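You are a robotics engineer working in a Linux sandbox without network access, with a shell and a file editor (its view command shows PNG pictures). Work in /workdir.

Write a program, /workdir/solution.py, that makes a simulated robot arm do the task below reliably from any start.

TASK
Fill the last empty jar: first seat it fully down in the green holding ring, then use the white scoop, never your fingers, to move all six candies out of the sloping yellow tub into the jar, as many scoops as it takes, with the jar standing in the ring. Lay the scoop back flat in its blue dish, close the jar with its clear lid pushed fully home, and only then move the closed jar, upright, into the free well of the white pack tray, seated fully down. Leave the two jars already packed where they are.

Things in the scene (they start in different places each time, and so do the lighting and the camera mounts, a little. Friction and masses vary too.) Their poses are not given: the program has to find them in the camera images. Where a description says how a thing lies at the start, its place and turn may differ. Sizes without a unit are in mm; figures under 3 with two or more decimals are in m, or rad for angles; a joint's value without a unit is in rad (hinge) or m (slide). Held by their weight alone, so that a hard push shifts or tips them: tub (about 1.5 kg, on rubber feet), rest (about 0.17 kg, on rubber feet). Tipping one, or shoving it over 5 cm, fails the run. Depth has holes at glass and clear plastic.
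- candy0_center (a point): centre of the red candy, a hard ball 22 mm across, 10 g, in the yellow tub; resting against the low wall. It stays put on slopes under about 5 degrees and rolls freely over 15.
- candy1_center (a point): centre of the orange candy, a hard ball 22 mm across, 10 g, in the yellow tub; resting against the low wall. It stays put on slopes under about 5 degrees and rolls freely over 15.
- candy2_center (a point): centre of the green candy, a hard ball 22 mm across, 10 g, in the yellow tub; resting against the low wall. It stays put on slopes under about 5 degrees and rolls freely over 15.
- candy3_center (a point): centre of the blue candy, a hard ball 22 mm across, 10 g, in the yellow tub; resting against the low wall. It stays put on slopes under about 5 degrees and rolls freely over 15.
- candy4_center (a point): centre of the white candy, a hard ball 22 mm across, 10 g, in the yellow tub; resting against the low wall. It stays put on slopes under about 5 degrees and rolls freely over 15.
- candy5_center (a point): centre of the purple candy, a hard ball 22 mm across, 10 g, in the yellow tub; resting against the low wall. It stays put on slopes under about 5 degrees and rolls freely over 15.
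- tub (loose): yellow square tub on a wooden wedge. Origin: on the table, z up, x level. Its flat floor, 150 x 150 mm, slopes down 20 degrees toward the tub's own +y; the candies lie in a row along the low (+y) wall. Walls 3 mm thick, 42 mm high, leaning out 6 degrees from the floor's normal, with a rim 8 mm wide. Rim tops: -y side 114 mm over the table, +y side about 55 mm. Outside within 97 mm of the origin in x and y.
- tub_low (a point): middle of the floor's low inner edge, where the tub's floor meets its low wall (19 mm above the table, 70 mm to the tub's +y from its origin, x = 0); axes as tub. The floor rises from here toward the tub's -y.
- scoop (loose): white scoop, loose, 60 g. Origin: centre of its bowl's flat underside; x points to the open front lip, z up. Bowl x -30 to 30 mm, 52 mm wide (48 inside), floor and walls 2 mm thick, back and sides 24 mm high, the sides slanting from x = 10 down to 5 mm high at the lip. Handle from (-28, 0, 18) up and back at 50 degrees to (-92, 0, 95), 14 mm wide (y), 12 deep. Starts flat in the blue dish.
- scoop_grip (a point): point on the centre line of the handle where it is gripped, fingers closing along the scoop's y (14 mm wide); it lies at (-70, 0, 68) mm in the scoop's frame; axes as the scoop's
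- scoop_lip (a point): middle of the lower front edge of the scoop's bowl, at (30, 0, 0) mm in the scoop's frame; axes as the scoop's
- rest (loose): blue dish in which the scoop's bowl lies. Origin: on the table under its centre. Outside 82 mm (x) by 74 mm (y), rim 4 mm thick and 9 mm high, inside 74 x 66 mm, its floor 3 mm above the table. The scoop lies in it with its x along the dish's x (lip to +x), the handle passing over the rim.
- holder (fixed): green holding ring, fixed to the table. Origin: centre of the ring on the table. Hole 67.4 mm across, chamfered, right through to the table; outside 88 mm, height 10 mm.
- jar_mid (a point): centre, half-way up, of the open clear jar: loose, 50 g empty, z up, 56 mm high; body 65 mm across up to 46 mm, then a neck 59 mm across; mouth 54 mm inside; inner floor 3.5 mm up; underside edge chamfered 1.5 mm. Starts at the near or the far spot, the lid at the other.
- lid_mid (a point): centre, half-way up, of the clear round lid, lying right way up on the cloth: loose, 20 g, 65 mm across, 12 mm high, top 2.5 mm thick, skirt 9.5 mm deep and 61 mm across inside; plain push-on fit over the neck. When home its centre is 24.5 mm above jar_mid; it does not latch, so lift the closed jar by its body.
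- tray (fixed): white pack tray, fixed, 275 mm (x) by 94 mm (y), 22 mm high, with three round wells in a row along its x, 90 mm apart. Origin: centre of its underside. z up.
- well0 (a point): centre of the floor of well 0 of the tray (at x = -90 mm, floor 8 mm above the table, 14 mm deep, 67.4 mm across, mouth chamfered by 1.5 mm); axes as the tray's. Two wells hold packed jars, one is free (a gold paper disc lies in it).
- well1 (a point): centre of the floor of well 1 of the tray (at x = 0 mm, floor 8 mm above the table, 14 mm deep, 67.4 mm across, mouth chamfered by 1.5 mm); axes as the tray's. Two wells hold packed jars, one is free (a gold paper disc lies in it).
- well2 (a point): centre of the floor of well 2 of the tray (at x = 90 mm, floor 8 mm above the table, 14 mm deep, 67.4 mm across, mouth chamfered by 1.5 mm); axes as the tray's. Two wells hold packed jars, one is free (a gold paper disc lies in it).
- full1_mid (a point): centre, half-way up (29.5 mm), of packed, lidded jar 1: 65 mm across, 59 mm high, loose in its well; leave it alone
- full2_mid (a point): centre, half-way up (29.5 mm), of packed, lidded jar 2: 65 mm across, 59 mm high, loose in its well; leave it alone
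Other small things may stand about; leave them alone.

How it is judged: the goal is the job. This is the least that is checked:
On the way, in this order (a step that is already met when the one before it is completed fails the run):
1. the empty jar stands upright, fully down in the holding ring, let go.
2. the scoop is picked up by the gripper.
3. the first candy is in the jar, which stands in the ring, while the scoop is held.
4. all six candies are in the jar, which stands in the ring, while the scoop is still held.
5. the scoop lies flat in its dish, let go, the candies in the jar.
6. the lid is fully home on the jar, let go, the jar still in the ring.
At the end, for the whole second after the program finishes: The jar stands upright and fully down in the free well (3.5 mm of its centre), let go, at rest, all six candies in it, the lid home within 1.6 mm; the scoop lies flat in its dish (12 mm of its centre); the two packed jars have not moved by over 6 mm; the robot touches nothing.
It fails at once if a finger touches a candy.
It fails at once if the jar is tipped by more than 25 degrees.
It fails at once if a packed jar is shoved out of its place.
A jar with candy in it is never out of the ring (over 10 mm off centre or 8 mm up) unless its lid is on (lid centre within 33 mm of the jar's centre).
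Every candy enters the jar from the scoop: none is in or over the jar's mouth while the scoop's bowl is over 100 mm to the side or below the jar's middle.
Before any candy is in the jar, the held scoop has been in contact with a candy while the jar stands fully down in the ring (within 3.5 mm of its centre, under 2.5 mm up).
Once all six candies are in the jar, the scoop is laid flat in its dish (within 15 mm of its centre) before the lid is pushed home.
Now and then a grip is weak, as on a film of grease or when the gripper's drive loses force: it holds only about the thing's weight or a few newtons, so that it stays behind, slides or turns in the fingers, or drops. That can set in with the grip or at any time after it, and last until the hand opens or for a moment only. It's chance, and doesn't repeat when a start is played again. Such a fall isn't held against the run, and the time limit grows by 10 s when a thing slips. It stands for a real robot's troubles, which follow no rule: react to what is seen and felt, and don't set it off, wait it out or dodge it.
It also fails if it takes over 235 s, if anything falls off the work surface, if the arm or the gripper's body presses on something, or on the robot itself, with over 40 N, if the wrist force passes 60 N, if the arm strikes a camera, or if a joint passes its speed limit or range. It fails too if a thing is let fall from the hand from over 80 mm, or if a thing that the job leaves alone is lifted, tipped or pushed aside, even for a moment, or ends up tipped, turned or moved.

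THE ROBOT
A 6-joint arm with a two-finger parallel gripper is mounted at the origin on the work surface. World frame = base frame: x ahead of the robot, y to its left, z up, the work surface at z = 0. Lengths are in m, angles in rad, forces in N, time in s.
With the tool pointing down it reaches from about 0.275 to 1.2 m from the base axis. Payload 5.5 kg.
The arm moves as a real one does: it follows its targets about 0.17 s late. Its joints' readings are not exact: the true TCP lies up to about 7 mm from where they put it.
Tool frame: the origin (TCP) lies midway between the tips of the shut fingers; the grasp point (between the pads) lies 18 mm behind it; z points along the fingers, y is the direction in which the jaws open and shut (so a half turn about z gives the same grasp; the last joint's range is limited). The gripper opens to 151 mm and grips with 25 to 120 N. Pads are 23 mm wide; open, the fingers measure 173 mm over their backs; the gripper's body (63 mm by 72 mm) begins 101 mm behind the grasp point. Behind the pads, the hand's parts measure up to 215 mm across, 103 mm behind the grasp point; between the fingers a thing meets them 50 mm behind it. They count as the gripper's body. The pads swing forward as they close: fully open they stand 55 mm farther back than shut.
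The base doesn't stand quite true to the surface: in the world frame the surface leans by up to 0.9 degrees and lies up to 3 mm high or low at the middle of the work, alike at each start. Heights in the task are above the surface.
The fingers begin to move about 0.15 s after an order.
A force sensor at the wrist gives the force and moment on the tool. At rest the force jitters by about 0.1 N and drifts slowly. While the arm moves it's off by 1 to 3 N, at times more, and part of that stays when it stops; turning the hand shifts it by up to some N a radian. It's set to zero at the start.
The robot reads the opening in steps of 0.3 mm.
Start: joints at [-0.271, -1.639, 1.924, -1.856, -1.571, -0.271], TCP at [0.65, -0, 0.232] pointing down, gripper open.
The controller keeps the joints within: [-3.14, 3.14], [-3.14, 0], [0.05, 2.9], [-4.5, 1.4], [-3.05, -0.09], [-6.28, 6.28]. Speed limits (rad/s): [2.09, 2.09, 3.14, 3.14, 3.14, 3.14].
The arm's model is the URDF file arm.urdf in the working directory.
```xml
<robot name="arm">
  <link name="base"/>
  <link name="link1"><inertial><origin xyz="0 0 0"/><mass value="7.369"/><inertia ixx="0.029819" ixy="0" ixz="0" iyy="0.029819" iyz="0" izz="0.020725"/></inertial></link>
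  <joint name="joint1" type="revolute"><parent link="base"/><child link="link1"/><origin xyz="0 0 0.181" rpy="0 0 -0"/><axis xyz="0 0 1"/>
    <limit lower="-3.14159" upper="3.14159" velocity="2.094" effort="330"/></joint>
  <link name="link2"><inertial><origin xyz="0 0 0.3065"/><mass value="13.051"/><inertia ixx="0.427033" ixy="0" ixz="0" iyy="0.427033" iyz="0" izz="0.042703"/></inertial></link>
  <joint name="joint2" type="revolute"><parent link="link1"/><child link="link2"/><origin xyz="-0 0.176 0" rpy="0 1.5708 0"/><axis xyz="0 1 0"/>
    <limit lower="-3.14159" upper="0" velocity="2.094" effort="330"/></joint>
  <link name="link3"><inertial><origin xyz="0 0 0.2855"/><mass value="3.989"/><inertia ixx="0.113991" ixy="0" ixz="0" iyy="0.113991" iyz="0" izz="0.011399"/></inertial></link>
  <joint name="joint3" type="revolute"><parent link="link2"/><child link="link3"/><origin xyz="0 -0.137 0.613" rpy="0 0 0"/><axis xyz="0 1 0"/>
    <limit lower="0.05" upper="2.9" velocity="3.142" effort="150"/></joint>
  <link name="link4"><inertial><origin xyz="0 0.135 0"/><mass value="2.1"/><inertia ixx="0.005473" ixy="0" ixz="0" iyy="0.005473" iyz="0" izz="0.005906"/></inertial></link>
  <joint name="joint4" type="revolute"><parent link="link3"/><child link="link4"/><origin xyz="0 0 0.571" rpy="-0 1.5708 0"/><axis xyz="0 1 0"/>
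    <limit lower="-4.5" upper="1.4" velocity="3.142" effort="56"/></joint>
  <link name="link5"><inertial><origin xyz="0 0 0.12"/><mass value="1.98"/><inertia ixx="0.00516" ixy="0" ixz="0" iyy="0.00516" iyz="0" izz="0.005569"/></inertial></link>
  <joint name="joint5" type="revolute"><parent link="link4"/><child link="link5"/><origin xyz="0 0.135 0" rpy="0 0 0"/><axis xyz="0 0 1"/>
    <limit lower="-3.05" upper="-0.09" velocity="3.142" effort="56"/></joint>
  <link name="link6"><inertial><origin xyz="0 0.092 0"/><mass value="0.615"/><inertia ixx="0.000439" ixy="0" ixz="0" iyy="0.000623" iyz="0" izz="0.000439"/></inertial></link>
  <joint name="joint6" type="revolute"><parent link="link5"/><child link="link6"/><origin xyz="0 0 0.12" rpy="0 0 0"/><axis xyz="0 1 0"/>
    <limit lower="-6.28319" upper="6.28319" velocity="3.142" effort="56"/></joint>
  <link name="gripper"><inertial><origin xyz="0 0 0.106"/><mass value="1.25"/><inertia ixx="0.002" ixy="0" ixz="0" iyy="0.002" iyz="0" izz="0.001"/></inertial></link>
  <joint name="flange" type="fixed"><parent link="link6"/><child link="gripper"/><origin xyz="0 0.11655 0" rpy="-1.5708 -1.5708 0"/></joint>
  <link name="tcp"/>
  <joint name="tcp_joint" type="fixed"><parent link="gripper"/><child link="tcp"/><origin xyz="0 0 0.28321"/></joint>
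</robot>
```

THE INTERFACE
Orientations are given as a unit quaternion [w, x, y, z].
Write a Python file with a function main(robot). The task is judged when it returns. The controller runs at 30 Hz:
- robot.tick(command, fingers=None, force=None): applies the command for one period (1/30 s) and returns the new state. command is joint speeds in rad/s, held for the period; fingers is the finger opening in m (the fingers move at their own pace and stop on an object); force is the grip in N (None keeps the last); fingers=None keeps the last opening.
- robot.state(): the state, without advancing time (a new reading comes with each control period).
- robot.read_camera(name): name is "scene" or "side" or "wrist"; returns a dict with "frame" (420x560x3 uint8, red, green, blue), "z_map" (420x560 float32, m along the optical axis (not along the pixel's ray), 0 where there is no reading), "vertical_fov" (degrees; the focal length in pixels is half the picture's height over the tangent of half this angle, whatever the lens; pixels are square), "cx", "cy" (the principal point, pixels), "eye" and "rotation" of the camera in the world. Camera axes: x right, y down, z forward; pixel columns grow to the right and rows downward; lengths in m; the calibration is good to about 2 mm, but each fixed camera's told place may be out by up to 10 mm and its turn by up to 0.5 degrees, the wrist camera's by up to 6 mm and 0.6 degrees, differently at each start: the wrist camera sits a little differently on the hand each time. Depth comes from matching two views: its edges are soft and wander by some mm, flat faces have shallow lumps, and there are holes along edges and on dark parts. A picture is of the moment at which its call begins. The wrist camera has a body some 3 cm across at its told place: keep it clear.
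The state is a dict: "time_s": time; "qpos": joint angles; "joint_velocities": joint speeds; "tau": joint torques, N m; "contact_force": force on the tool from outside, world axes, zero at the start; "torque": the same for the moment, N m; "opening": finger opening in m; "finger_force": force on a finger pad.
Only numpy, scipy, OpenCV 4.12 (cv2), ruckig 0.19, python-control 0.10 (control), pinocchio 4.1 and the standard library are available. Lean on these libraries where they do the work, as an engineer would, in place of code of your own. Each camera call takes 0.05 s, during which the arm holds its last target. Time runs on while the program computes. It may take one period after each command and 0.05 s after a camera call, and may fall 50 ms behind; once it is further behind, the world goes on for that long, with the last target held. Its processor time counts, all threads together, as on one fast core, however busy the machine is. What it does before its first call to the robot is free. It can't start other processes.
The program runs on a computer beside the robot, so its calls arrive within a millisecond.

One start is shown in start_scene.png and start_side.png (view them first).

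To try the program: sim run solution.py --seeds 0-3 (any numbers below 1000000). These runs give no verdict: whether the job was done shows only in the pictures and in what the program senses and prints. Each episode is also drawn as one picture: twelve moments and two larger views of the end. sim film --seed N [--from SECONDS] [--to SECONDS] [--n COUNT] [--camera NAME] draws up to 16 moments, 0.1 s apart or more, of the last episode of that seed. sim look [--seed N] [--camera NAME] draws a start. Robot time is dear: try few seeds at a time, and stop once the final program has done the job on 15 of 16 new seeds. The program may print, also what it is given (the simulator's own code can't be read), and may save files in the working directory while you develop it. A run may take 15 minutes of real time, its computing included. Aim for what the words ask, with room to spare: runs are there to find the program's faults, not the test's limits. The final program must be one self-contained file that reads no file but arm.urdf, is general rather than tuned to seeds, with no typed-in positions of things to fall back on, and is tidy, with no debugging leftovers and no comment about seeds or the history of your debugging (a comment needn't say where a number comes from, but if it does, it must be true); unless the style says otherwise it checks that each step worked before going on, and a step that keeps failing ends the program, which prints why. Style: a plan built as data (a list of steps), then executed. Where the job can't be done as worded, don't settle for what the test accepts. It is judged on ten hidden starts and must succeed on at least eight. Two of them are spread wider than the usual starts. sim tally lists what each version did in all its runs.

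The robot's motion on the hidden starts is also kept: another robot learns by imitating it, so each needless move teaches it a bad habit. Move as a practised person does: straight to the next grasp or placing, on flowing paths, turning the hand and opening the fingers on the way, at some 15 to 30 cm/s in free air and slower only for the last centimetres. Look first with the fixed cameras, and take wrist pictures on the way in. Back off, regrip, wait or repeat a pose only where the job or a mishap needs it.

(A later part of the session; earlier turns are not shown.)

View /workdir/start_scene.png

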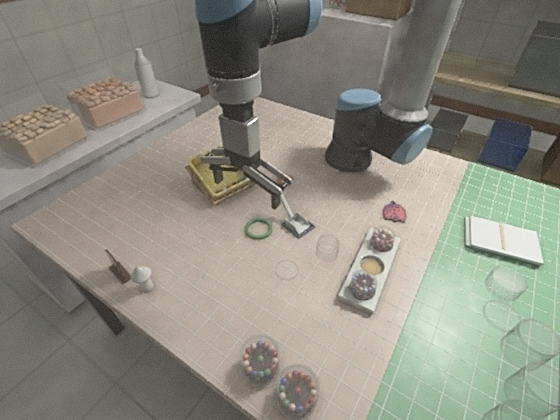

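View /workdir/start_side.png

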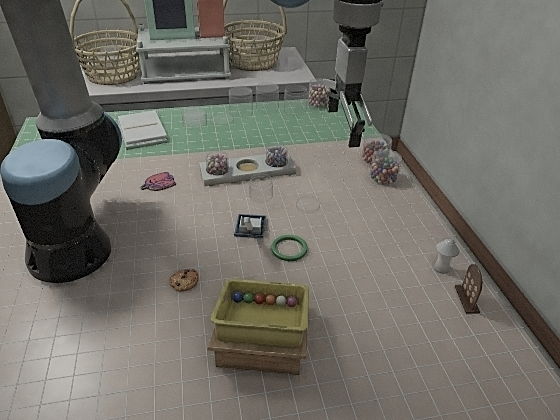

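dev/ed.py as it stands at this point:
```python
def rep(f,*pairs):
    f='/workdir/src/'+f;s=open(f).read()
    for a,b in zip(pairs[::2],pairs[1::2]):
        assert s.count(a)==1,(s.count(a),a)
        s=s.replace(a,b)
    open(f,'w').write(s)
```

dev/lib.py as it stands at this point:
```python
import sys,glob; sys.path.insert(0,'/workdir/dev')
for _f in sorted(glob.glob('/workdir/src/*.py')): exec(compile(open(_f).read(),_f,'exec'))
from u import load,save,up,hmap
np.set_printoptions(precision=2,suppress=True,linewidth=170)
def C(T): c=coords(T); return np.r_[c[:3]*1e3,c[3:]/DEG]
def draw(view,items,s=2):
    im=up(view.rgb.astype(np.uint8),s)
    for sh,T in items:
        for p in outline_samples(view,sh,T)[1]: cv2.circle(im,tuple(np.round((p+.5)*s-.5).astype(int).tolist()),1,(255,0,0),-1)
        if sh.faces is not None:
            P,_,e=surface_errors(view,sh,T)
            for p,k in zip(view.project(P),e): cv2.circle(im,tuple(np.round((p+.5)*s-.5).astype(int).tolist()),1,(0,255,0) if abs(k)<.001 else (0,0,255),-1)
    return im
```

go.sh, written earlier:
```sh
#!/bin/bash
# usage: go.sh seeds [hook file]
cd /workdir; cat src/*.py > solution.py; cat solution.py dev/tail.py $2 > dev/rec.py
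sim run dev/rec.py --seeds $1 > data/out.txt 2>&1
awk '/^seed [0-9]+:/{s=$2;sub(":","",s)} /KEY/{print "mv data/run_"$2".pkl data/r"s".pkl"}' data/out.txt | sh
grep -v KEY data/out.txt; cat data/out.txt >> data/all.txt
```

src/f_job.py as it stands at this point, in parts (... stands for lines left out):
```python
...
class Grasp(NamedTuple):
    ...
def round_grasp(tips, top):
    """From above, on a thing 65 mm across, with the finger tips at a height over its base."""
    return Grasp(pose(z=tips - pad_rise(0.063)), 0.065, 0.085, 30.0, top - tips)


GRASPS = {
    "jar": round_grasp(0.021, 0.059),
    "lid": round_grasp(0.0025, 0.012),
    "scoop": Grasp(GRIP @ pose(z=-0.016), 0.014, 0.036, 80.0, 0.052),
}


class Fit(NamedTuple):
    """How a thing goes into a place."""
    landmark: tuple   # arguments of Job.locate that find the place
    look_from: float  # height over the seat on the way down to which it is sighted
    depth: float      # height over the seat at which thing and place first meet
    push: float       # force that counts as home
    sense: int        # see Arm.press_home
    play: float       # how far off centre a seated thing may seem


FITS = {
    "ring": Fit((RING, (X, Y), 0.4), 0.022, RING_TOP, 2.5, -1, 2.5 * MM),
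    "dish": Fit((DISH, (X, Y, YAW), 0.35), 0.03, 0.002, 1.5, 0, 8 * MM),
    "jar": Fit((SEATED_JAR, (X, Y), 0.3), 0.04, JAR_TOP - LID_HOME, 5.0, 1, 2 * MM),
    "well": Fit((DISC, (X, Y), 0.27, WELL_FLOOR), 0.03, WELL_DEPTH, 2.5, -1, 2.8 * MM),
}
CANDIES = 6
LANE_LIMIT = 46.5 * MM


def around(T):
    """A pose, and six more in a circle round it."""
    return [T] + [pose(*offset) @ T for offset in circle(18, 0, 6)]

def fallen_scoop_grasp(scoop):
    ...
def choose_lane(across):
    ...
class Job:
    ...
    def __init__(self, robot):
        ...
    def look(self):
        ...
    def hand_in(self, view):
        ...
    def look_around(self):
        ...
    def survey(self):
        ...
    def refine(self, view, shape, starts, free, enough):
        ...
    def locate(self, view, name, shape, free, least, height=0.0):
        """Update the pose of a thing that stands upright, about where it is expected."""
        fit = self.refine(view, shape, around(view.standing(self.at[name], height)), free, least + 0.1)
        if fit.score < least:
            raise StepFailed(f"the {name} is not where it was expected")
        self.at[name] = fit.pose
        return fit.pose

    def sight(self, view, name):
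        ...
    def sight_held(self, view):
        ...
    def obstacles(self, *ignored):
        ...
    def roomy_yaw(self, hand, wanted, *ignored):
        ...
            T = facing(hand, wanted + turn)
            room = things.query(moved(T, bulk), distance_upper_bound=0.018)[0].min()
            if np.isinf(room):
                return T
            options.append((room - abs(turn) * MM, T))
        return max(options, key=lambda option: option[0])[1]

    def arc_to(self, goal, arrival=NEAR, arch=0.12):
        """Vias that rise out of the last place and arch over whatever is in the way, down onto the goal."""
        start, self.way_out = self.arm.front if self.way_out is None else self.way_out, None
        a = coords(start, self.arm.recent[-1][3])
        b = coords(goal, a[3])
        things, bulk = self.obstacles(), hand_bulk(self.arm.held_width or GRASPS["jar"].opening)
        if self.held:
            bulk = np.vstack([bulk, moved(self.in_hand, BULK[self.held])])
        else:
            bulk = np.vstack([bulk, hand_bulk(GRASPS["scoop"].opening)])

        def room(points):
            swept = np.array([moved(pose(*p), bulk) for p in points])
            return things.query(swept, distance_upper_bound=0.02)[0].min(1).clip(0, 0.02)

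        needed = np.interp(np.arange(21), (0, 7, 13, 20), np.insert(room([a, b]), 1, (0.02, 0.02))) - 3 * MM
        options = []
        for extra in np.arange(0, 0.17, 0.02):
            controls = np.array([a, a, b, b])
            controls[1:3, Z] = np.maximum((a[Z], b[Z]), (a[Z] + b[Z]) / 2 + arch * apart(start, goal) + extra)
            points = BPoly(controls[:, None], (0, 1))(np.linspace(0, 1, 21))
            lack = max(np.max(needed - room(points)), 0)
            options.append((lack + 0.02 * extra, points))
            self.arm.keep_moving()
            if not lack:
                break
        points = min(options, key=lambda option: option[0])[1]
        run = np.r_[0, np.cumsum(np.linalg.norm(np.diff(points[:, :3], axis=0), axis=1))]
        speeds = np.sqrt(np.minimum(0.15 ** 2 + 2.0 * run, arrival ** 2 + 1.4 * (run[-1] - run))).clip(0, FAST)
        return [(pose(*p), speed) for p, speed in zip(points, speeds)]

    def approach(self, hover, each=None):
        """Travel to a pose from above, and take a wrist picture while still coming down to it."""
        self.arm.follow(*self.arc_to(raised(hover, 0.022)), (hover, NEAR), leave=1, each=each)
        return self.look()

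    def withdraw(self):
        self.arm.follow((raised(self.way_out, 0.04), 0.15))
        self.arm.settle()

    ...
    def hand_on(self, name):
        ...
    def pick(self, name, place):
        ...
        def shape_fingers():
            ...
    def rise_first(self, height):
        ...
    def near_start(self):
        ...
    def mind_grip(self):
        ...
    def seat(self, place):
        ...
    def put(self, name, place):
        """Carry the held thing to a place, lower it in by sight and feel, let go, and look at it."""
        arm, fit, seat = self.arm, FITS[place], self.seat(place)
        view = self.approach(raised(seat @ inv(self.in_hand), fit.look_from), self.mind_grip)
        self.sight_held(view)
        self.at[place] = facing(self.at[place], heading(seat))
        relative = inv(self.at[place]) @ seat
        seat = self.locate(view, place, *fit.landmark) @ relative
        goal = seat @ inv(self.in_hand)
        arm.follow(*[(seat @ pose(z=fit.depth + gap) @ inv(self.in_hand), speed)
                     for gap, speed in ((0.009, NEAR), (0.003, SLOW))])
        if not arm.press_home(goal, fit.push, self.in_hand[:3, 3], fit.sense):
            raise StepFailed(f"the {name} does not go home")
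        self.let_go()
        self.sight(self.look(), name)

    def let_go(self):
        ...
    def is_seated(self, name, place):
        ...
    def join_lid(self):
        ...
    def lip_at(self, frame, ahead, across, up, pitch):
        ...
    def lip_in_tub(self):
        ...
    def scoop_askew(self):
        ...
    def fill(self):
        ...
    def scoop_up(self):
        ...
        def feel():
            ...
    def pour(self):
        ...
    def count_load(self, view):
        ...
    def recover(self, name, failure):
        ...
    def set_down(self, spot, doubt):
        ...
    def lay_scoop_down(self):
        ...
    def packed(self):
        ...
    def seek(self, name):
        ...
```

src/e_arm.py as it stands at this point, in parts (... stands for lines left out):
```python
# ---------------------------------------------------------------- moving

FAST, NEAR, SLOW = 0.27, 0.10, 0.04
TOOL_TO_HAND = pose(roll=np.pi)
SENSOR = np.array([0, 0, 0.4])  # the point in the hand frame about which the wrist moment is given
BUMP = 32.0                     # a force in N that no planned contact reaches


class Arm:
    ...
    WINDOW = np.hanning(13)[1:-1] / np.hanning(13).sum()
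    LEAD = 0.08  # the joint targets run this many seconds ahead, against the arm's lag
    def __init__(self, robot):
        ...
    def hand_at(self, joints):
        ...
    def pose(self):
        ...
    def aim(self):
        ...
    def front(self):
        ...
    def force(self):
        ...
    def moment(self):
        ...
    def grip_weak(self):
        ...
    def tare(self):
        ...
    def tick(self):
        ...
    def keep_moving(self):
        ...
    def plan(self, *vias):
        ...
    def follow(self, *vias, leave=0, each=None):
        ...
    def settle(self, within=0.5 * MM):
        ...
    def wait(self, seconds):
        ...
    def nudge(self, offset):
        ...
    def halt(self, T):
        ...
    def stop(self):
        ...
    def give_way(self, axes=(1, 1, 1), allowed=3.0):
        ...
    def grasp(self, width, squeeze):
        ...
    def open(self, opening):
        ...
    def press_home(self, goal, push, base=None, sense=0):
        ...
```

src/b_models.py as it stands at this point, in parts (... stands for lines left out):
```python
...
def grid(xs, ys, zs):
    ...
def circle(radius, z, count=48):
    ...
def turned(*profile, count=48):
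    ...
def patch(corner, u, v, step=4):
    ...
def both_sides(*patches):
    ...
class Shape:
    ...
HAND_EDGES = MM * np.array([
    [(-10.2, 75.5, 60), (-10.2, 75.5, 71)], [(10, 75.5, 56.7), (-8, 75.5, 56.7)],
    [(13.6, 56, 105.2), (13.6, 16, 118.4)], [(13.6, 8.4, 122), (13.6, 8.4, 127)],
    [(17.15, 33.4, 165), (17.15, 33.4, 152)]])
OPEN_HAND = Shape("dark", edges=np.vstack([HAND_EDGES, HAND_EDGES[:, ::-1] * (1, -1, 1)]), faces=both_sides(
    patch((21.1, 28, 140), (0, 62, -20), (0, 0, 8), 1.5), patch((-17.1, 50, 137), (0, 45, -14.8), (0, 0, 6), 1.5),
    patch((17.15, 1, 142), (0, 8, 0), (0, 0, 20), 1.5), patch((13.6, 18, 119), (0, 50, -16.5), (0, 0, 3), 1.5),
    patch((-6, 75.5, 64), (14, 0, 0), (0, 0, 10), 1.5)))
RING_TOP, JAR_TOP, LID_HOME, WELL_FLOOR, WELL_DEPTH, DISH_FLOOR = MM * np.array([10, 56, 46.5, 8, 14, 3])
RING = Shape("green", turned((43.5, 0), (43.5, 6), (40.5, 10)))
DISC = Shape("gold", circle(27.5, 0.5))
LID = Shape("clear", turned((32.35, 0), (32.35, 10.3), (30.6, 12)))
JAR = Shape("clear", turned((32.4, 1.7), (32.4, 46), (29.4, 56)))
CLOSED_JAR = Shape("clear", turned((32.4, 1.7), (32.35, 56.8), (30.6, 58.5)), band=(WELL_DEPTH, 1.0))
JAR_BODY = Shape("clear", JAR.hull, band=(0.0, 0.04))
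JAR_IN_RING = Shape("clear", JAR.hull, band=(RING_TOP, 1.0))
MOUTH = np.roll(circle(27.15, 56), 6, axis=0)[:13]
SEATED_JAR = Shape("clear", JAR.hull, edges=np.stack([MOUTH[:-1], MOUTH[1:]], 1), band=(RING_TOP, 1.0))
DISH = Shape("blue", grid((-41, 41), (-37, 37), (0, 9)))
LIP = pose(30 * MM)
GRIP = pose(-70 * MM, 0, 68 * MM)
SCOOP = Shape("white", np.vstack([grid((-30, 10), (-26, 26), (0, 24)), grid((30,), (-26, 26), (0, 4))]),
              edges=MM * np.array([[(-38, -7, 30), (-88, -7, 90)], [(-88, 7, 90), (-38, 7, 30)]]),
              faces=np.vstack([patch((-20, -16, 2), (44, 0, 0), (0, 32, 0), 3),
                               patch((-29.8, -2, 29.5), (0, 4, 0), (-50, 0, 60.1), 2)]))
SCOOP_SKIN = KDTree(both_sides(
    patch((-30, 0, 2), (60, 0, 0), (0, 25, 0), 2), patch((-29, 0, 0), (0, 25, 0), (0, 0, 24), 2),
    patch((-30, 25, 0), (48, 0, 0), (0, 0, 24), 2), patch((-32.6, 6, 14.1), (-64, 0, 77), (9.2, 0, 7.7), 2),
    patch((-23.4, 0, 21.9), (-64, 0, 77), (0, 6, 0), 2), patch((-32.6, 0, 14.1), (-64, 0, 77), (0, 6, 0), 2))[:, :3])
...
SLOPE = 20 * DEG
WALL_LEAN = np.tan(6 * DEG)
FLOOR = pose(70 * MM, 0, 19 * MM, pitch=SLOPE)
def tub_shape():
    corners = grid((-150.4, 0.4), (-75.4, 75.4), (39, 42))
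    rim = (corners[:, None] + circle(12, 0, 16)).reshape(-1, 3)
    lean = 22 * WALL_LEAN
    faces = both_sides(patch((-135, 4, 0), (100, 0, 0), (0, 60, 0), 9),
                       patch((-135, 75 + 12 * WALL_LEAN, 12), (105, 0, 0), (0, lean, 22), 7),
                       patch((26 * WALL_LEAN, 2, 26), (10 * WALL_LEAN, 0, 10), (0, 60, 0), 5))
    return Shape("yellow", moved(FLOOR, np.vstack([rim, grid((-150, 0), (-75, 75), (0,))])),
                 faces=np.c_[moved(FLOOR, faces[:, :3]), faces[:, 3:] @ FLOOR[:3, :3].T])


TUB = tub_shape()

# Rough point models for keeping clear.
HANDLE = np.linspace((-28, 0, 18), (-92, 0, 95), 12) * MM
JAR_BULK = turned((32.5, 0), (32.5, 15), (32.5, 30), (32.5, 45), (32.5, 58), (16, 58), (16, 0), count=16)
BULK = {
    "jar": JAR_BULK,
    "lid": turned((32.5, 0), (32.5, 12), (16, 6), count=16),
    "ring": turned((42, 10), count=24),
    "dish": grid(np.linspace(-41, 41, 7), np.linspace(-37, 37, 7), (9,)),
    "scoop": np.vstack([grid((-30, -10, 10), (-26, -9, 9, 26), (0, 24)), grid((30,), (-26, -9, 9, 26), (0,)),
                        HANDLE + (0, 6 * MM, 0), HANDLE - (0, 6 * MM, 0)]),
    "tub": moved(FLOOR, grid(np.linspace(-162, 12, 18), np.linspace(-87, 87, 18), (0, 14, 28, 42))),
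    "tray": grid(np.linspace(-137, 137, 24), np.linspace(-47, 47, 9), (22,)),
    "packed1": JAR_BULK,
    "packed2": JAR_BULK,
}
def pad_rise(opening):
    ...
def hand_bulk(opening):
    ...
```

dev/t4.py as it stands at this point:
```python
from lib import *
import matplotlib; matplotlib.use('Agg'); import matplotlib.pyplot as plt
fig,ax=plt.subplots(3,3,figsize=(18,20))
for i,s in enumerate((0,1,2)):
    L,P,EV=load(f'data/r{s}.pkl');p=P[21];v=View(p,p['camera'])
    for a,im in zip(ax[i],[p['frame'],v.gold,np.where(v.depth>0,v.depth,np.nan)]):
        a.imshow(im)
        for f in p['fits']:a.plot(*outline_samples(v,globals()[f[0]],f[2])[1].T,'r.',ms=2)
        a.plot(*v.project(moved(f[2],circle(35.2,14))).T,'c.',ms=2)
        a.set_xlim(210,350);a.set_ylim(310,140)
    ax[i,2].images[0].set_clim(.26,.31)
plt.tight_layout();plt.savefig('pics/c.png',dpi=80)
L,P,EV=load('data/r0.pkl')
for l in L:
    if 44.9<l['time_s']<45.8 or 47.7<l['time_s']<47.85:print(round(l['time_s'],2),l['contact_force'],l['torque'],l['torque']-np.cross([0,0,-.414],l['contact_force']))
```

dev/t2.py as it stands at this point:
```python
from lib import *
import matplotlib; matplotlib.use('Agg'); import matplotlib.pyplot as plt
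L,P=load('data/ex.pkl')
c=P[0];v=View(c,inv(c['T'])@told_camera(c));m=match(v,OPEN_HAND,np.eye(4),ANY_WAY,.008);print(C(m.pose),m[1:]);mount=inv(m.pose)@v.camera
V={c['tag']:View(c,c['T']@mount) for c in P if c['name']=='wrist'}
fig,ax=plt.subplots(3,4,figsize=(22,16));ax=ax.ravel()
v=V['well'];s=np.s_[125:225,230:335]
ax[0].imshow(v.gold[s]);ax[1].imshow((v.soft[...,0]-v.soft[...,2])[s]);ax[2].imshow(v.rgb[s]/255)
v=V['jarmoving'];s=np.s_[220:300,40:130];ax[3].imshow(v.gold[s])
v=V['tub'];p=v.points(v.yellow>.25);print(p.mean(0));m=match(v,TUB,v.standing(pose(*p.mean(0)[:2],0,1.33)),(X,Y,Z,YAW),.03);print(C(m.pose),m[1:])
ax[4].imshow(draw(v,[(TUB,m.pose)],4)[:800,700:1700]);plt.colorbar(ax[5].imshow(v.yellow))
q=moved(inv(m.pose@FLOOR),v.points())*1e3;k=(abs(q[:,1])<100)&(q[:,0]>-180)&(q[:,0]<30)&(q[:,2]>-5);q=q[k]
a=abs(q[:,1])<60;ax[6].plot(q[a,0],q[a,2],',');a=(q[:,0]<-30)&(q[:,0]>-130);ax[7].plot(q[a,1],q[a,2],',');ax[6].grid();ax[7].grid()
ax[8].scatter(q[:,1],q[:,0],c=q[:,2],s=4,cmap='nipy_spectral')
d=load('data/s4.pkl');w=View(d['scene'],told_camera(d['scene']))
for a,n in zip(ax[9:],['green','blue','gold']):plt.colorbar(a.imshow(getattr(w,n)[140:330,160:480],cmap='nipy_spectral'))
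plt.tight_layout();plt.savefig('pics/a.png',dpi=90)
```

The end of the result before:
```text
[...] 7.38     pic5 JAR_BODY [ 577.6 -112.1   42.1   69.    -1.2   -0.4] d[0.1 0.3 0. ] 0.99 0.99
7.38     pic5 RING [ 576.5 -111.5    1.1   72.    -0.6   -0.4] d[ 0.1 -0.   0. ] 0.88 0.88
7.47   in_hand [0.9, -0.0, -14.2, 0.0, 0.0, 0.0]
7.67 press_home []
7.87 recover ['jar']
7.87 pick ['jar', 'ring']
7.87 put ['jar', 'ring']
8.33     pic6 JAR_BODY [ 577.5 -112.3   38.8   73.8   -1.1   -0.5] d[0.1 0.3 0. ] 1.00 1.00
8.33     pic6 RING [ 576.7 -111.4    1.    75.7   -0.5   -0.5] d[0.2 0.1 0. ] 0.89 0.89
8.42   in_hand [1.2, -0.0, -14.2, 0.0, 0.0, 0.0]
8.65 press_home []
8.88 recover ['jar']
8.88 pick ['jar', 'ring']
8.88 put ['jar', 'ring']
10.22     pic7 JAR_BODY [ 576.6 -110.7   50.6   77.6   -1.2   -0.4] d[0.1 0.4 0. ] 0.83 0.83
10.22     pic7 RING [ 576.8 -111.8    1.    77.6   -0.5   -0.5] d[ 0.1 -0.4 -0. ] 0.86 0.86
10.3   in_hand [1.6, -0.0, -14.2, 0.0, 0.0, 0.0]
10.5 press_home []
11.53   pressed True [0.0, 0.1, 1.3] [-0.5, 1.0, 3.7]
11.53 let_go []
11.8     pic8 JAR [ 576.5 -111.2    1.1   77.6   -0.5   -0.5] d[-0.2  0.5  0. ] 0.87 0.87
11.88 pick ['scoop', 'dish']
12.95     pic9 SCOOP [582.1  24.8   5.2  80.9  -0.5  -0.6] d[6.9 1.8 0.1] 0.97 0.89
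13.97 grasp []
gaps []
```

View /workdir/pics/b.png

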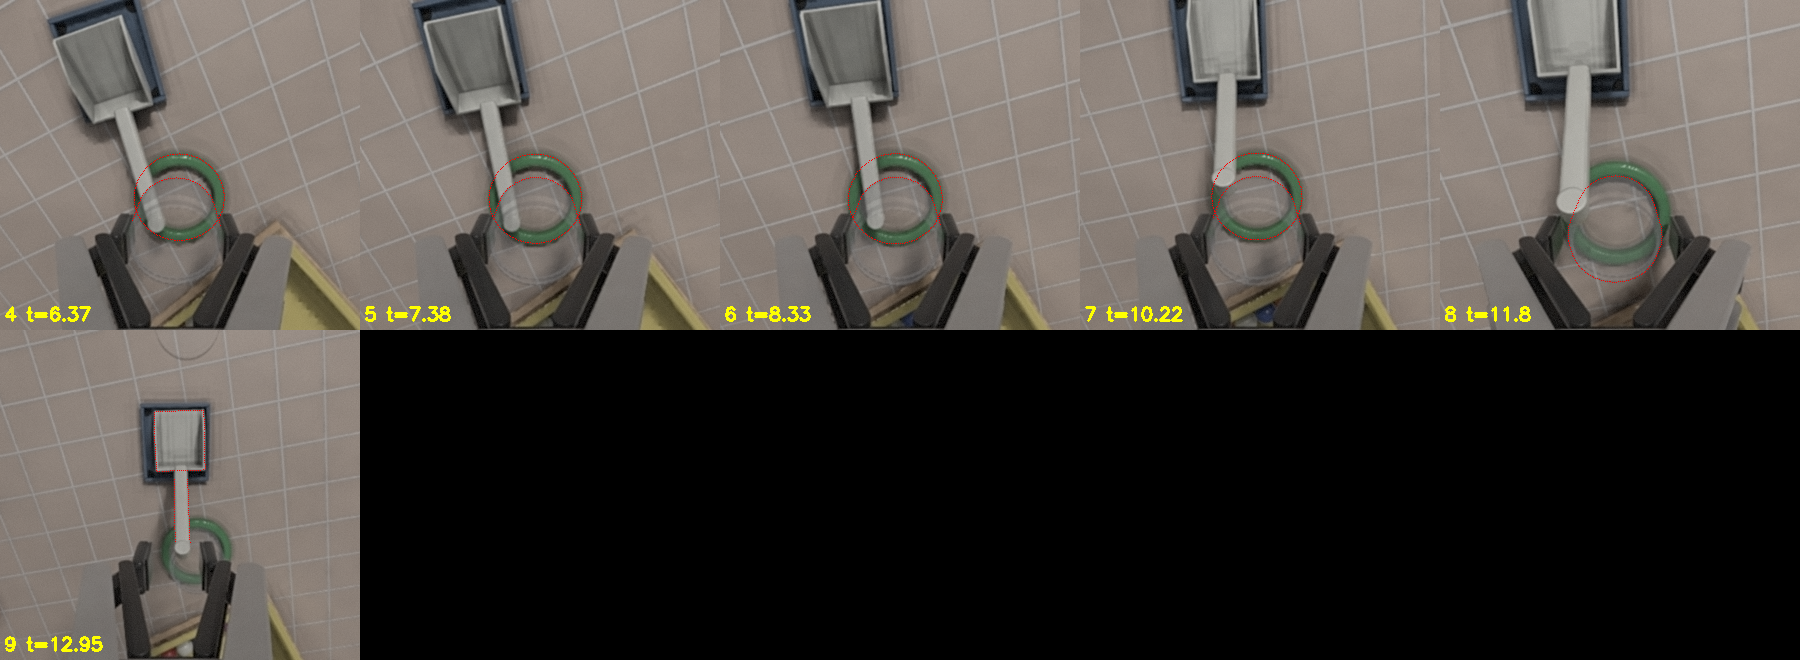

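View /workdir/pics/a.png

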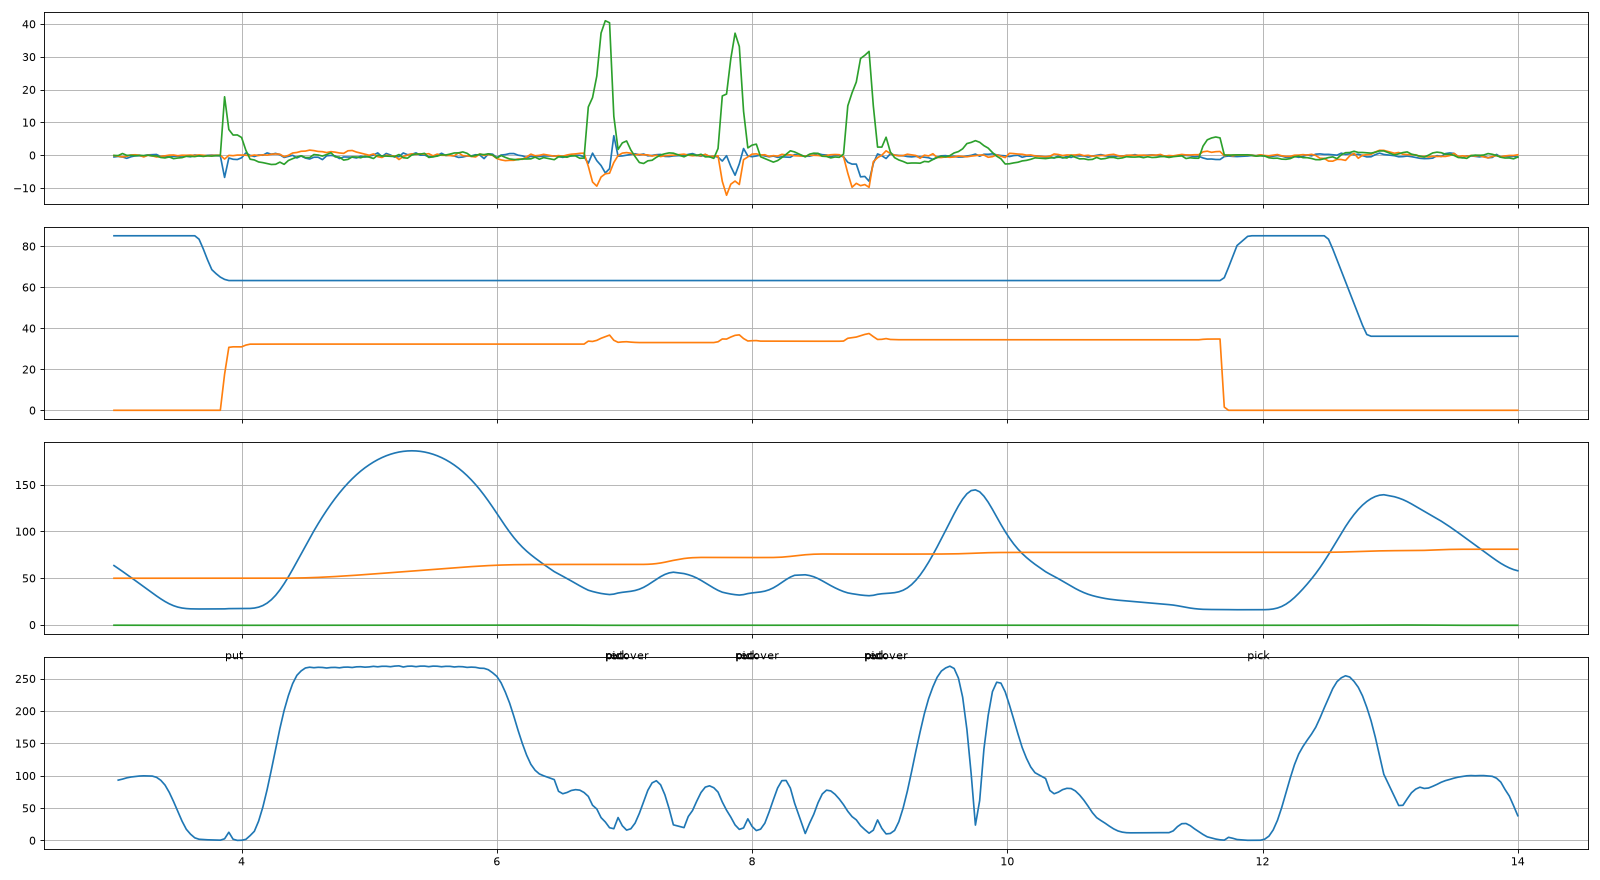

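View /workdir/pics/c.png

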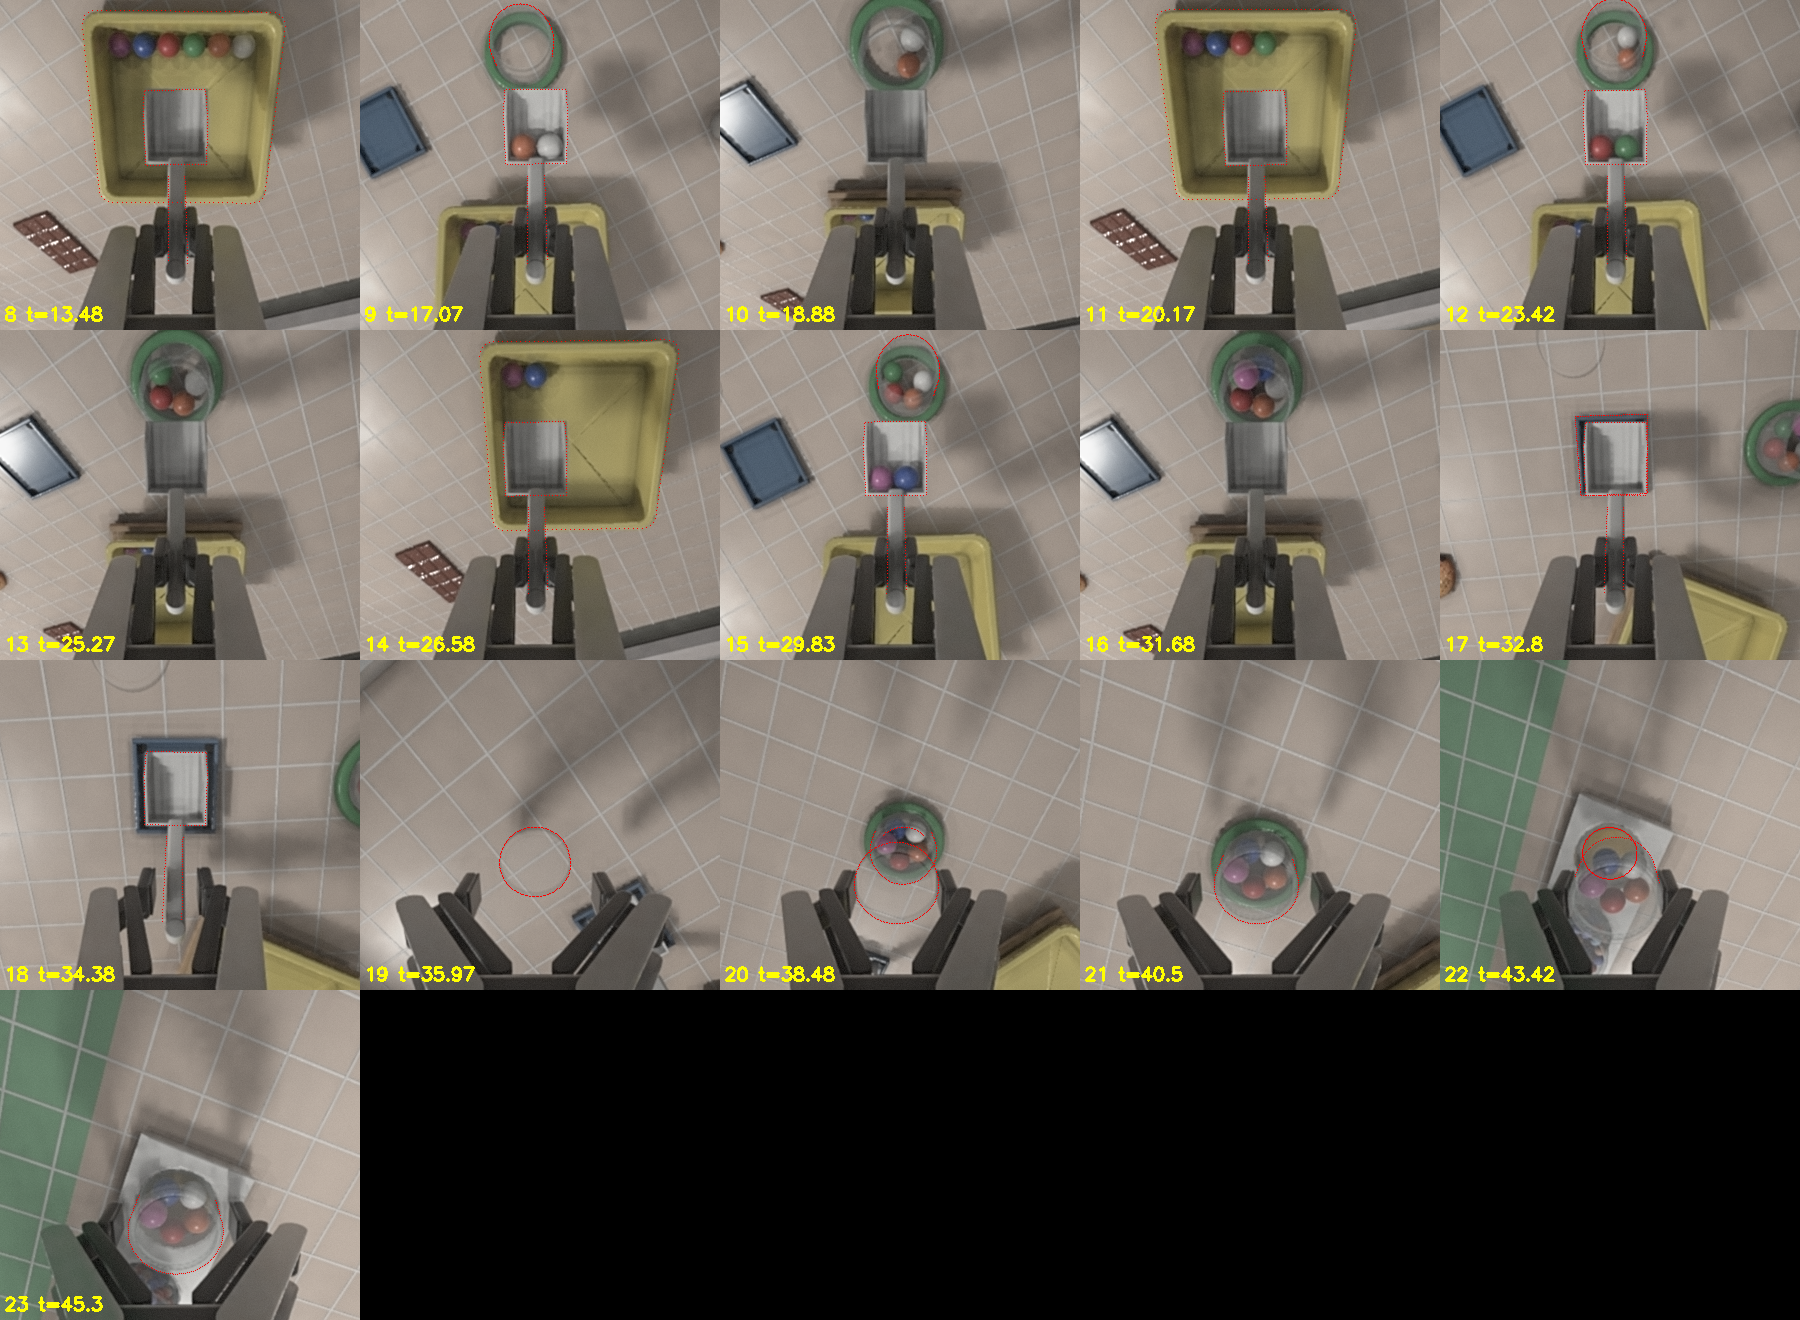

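```bash
cd /workdir/dev; python3 - <<'E'
from ed import rep
s=open('/workdir/src/f_job.py').read()
a=s.index('    def arc_to(');b=s.index('    def approach(')
s=s[:a]+'''    def room_gauge(self):
        """A function that gives the room round the hand and its load, up to ROOM, at each of some coords."""
        things = self.obstacles()
        if self.held:
            bulk = np.vstack([hand_bulk(GRASPS[self.held].width), moved(self.in_hand, BULK[self.held])])
        else:
            bulk = np.vstack([hand_bulk(GRASPS[name].opening) for name in ("jar", "scoop")])

        def room(points):
            swept = np.array([moved(pose(*point), bulk) for point in points])
            return things.query(swept, distance_upper_bound=ROOM)[0].min(1).clip(0, ROOM)

        return room

    def shy(self, hand):
        """The hand pose, moved aside a little if a held jar or lid would graze something straight above it."""
        if self.held not in ("jar", "lid"):
            return hand
        room, options = self.room_gauge(), []
        for offset in np.vstack([(0, 0, 0), turned((7, 0), (14, 0), count=8)]):
            T = pose(*offset) @ hand
            options.append((room(coords(T) + SHAFT[1:]).min(), T))
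            if options[-1][0] > 0.014:
                break
        return max(options, key=lambda option: option[0])[1]

    def arc_to(self, goal, arrival=NEAR, arch=0.12):
        """Vias that rise out of the last place, arch over whatever is in the way and come down on the goal."""
        start, self.way_out = self.arm.front if self.way_out is None else self.way_out, None
        first = coords(self.shy(start), self.arm.recent[-1][3])
        ends, room = np.array([first, coords(goal, first[3])]), self.room_gauge()
        tight = np.array([room(end + SHAFT).min() for end in ends])
        rises, options = np.zeros(2), []
        for _ in range(16):
            controls = np.repeat(ends, 2, axis=0)
            controls[:, Z] += np.repeat(rises, 2)
            controls[1:3, Z] = np.maximum(controls[1:3, Z], controls[:, Z].mean() + arch * apart(start, goal))
            points = BPoly(controls[:, None], (0, 1))(np.linspace(0, 1, 21))
            from_ends = np.linalg.norm(points[:, None, :2] - ends[:, :2], axis=2)
            lack = np.min(tight + 0.25 * from_ends, axis=1).clip(0, ROOM) - 2 * MM - room(points)
            options.append((max(lack.max(), 0) + 0.01 * rises.sum(), points))
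            if lack.max() <= 0:
                break
            rises += 0.02 * (from_ends[lack.argmax(), ::-1] + MM) / (from_ends[lack.argmax()].max() + MM)
            self.arm.keep_moving()
        points = np.vstack([ends[0], min(options, key=lambda option: option[0])[1], ends[1]])
        run = np.r_[0, np.cumsum(np.linalg.norm(np.diff(points[:, :3], axis=0), axis=1))]
        run, total = (run + np.r_[0, run[:-1]]) / 2, run[-1]
        speeds = np.sqrt(np.minimum(LIFT ** 2 + 2.0 * run, arrival ** 2 + 1.2 * (total - run))).clip(0, FAST)
        return [(start, LIFT)] + [(pose(*point), speed) for point, speed in zip(points, speeds)]

'''+s[b:]
open('/workdir/src/f_job.py','w').write(s)
rep('f_job.py',"CANDIES = 6\n","ROOM = 0.02  # the clearance wanted in free moves\nSHAFT = np.outer(np.arange(0, 0.11, 0.012), np.eye(6)[Z])  # steps straight up, in coords\nCANDIES = 6\n",
"self.approach(raised(seat @ inv(self.in_hand), fit.look_from), self.mind_grip)","self.approach(self.shy(raised(seat @ inv(self.in_hand), fit.look_from)), self.mind_grip)",
"least + 0.1)","least + 0.06)","WELL_FLOOR), 0.03, WELL","WELL_FLOOR), 0.036, WELL","(raised(self.way_out, 0.04), 0.15)","(raised(self.way_out, 0.04), LIFT)")
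rep('e_arm.py',"FAST, NEAR, SLOW = 0.27, 0.10, 0.04","FAST, LIFT, NEAR, SLOW = 0.27, 0.15, 0.10, 0.04  # speeds in m/s")
rep('b_models.py',"HANDLE + (0, 6 * MM, 0), HANDLE - (0, 6 * MM, 0)]),","*(HANDLE + corner for corner in MM * np.array([(-5, 6, -4), (-5, -6, -4), (5, 0, 4)]))]),",
"(16, 58), (16, 0), count=16)","(16, 58), (16, 0), count=20)")
E
cd ..; cat > dev/dry.py <<'E'
# kinematic dry run of the planner on stored surveys: clearance of the smoothed paths
from lib import *
import matplotlib; matplotlib.use('Agg'); import matplotlib.pyplot as plt
class R:
    def __init__(s,d):s.d=d;s.st=dict(load('data/s0.pkl')['state'])
    def state(s):return s.st
    def read_camera(s,n):return s.d[n]
fig,ax=plt.subplots(len(sys.argv)-1,1,figsize=(16,2.2*len(sys.argv)))
for s,a in zip(sys.argv[1:],ax):
    d={p['name']:p for p in load(f'data/r{s}.pkl')[1][:3]};j=Job(R(d));j.survey();j.arm.keep_moving=lambda:None;out=[];x0=0
    for name,place in ('jar','ring'),('lid','jar'),('jar','well'):
        seat=j.seat(place);g=GRASPS[name];j.arm.halt(facing(j.at[name],heading(seat))@g.hand);j.held=name;j.in_hand=inv(g.hand);j.rise_first(.02)
        t0=time.process_time();h0=raised(seat@g.hand,FITS[place].look_from);h=j.shy(h0);v=j.arc_to(raised(h,.022));t0=time.process_time()-t0
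        j.arm.plan(*v,(h,NEAR),(raised(seat@g.hand,FITS[place].depth+.009),NEAR));Q=np.array(list(j.arm.recent)+list(j.arm.queue)+[j.arm.queue[-1]]*11);Q=np.stack([np.convolve(c,Arm.WINDOW,'valid') for c in Q.T],1)
        k=j.obstacles('ring','tray','jar','dish');b=np.vstack([hand_bulk(.065),moved(j.in_hand,BULK[name])]);r=min(k.query(moved(pose(*q),b))[0].min() for q in Q)
        out.append('%s room %.0f shy %.0f yaw %.0f cpu %.2f'%(place,r*1e3,apart(h,h0)*1e3,heading(seat)/DEG,t0));x=np.linalg.norm(Q[:,:2]-Q[0,:2],axis=1);a.plot(x0+x,Q[:,2],'.-');x0+=x[-1]+.03
        j.at[name]=seat;j.held=None
        if name=='lid':del j.at['lid']
    a.set_aspect(1);print(s,out)
plt.tight_layout();plt.savefig('pics/a.png',dpi=70)
E
python3 dev/dry.py 0 1 2 3 4 5 2>&1
```

View /workdir/pics/a.png

```text
0 ['ring room 38 shy 0 yaw 44 cpu 0.02', 'jar room 31 shy 0 yaw 14 cpu 0.02', 'well room 24 shy 0 yaw 14 cpu 0.02']
1 ['ring room 56 shy 0 yaw 45 cpu 0.02', 'jar room 65 shy 0 yaw 26 cpu 0.01', 'well room 23 shy 0 yaw 26 cpu 0.02']
2 ['ring room 25 shy 0 yaw 42 cpu 0.02', 'jar room 74 shy 0 yaw 30 cpu 0.02', 'well room 23 shy 0 yaw 30 cpu 0.02']
3 ['ring room 15 shy 14 yaw 70 cpu 0.07', 'jar room 11 shy 7 yaw -27 cpu 0.03', 'well room 13 shy 0 yaw -22 cpu 0.06']
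4 ['ring room 56 shy 0 yaw 43 cpu 0.01', 'jar room 32 shy 0 yaw 20 cpu 0.01', 'well room 25 shy 0 yaw 20 cpu 0.01']
5 ['ring room 41 shy 0 yaw 39 cpu 0.01', 'jar room 41 shy 0 yaw 28 cpu 0.01', 'well room 23 shy 0 yaw 28 cpu 0.01']
```

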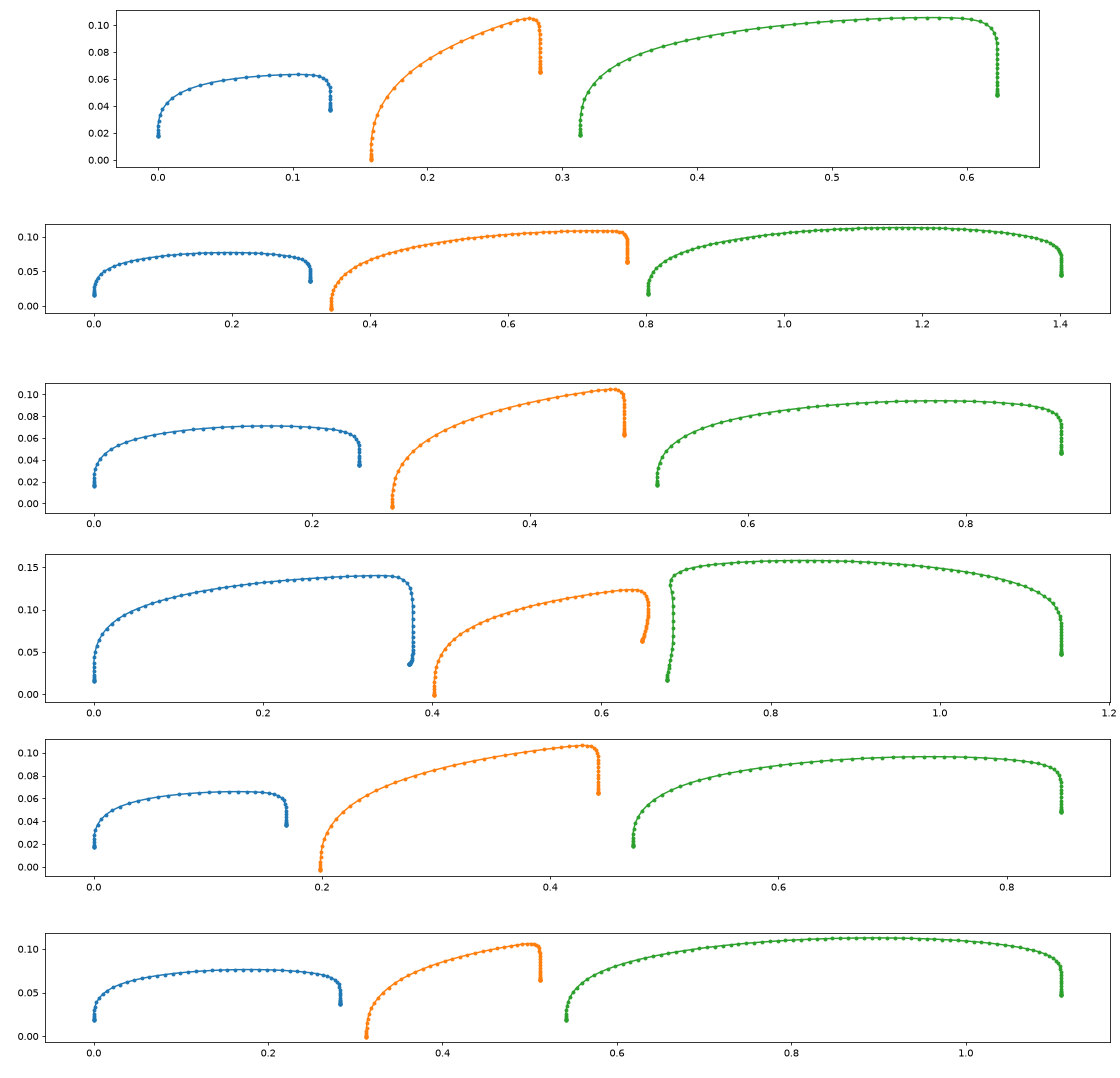

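```bash
cd /workdir/dev; python3 - <<'E'
from ed import rep
rep('f_job.py',"        return [(start, LIFT)] + [(pose(*point), speed) for point, speed in zip(points, speeds)]","""        straight_up = apart(start, pose(*first)) < MM
        return [(start, LIFT if straight_up else SLOW), *zip((pose(*point) for point in points), speeds)]""")
E
cd ..; cat > dev/mkhook.py <<'E'
import sys
K={0:1089973,1:1075870,2:1061258,3:1079562,4:1102645,5:1104079}
S=eval(sys.argv[1])
open('/workdir/dev/hook.py','w').write('_S=%r\n'%{K[k]:v for k,v in S.items()}+'''
_seen={}
def _hook(f,F):
    j=_J[0] if _J else None
    if not j or not j.held or j.arm.held_width is None: _seen['on']=None; return f,F
    n='closed' if j.held=='jar' and j.shapes['jar'] is CLOSED_JAR else j.held
    if not _seen.get('on'): _seen['on']=_now(); _seen[n]=_seen.get(n,0)+1
    for name,k,t0,d,o in _S[int(_P[0]['eye'][0]*1e6)]:
        if name==n and k==_seen.get(n) and t0<=_now()-_seen['on']<t0+d: return o*1e-3,F
    return f,F
''')
E
python3 dev/mkhook.py "{1:[('jar',1,.5,9,66),('scoop',1,.8,99,14.0),('scoop',2,3.3,99,14.0),('lid',1,.55,9,66),('closed',1,.5,9,66)], 2:[('scoop',1,.5,.4,16),('scoop',3,2.5,.5,16),('lid',1,.05,.6,66),('closed',1,.05,.6,66)], 3:[('scoop',1,.15,99,14.2),('scoop',2,.7,.07,14.5),('scoop',3,5.5,99,14.0)]}"
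sed -i "s/('jar', 1, 0.5, 9/('jar', 1, 0.5, .4/; s/0.55, 9/0.55, .4/; s/('closed', 1, 0.5, 9/('closed', 1, 0.5, .4/" dev/hook.py
time dev/go.sh 1,2,3 dev/hook.py
```

```text
seed 1: ran (26.77 s, 0.63 s of it while the program computed)
  peaks (forces smoothed over 0.04 s; joint_speed as a share of its limit): {'wrist_N': 7.95, 'joint_speed': 0.29}
  printed:
    seat the jar in the ring: it slipped out of the fingers
    scoop the candies into the jar: the grip on the scoop is weak
    Traceback (most recent call last):
      File "/workdir/dev/rec.py", line 1435, in main
        try:_main(_R(robot))
            ~~~~~^^^^^^^^^^^
      File "/workdir/dev/rec.py", line 1391, in main
        execute(job, step)
        ~~~~~~~^^^^^^^^^^^
      File "/workdir/dev/rec.py", line 1377, in execute
        action(job, *arguments)
        ~~~~~~^^^^^^^^^^^^^^^^^
      File "/workdir/dev/rec.py", line 1202, in fill
        self.pour()
        ~~~~~~~~~^^
      File "/workdir/dev/rec.py", line 1417, in g
        r=f(self,*a,**k)
      File "/workdir/dev/rec.py", line 1243, in pour
        self.sight_held(view)
        ~~~~~~~~~~~~~~~^^^^^^
      File "/workdir/dev/rec.py", line 1417, in g
        r=f(self,*a,**k)
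      File "/workdir/dev/rec.py", line 983, in sight_held
        wide = self.refine(view, replace(self.shapes[name], band=Shape.band), starts, (X, Z, PITCH), 0.8)
                                 ^^^^^^^
    NameError: name 'replace' is not defined
seed 2: ran (11.89 s, 0.56 s of it while the program computed)
  peaks (forces smoothed over 0.04 s; joint_speed as a share of its limit): {'wrist_N': 6.01, 'joint_speed': 0.3}
  printed:
    scoop the candies into the jar: the grip on the scoop is weak
    Traceback (most recent call last):
      File "/workdir/dev/rec.py", line 1435, in main
        try:_main(_R(robot))
            ~~~~~^^^^^^^^^^^
      File "/workdir/dev/rec.py", line 1391, in main
        execute(job, step)
        ~~~~~~~^^^^^^^^^^^
      File "/workdir/dev/rec.py", line 1373, in execute
        job.recover(step.thing, failure)
        ~~~~~~~~~~~^^^^^^^^^^^^^^^^^^^^^
      File "/workdir/dev/rec.py", line 1417, in g
        r=f(self,*a,**k)
      File "/workdir/dev/rec.py", line 1288, in recover
        self.sight_held(self.look())
        ~~~~~~~~~~~~~~~^^^^^^^^^^^^^
      File "/workdir/dev/rec.py", line 1417, in g
        r=f(self,*a,**k)
      File "/workdir/dev/rec.py", line 983, in sight_held
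        wide = self.refine(view, replace(self.shapes[name], band=Shape.band), starts, (X, Z, PITCH), 0.8)
                                 ^^^^^^^
    NameError: name 'replace' is not defined
seed 3: ran (33.77 s, 1.16 s of it while the program computed)
  peaks (forces smoothed over 0.04 s; joint_speed as a share of its limit): {'wrist_N': 8.47, 'joint_speed': 0.44}
  printed:
    scoop the candies into the jar: the grip on the scoop is weak
    scoop the candies into the jar: the scoop sits askew in the fingers
    scoop the candies into the jar: the grip on the scoop is weak
    Traceback (most recent call last):
      File "/workdir/dev/rec.py", line 1435, in main
        try:_main(_R(robot))
            ~~~~~^^^^^^^^^^^
      File "/workdir/dev/rec.py", line 1391, in main
        execute(job, step)
        ~~~~~~~^^^^^^^^^^^
      File "/workdir/dev/rec.py", line 1373, in execute
        job.recover(step.thing, failure)
        ~~~~~~~~~~~^^^^^^^^^^^^^^^^^^^^^
      File "/workdir/dev/rec.py", line 1417, in g
        r=f(self,*a,**k)
      File "/workdir/dev/rec.py", line 1290, in recover
        self.lay_scoop_down()
        ~~~~~~~~~~~~~~~~~~~^^
      File "/workdir/dev/rec.py", line 1319, in lay_scoop_down
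        self.sight_held(view)
        ~~~~~~~~~~~~~~~^^^^^^
      File "/workdir/dev/rec.py", line 1417, in g
        r=f(self,*a,**k)
      File "/workdir/dev/rec.py", line 983, in sight_held
        wide = self.refine(view, replace(self.shapes[name], band=Shape.band), starts, (X, Z, PITCH), 0.8)
                                 ^^^^^^^
    NameError: name 'replace' is not defined
seed 1 drawn, picture: /workdir/pics/film_20_1.png
seed 2 drawn, picture: /workdir/pics/film_20_2.png
seed 3 drawn, picture: /workdir/pics/film_20_3.png
3 run

real	2m12.549s
user	0m0.094s
sys	0m0.041s
```

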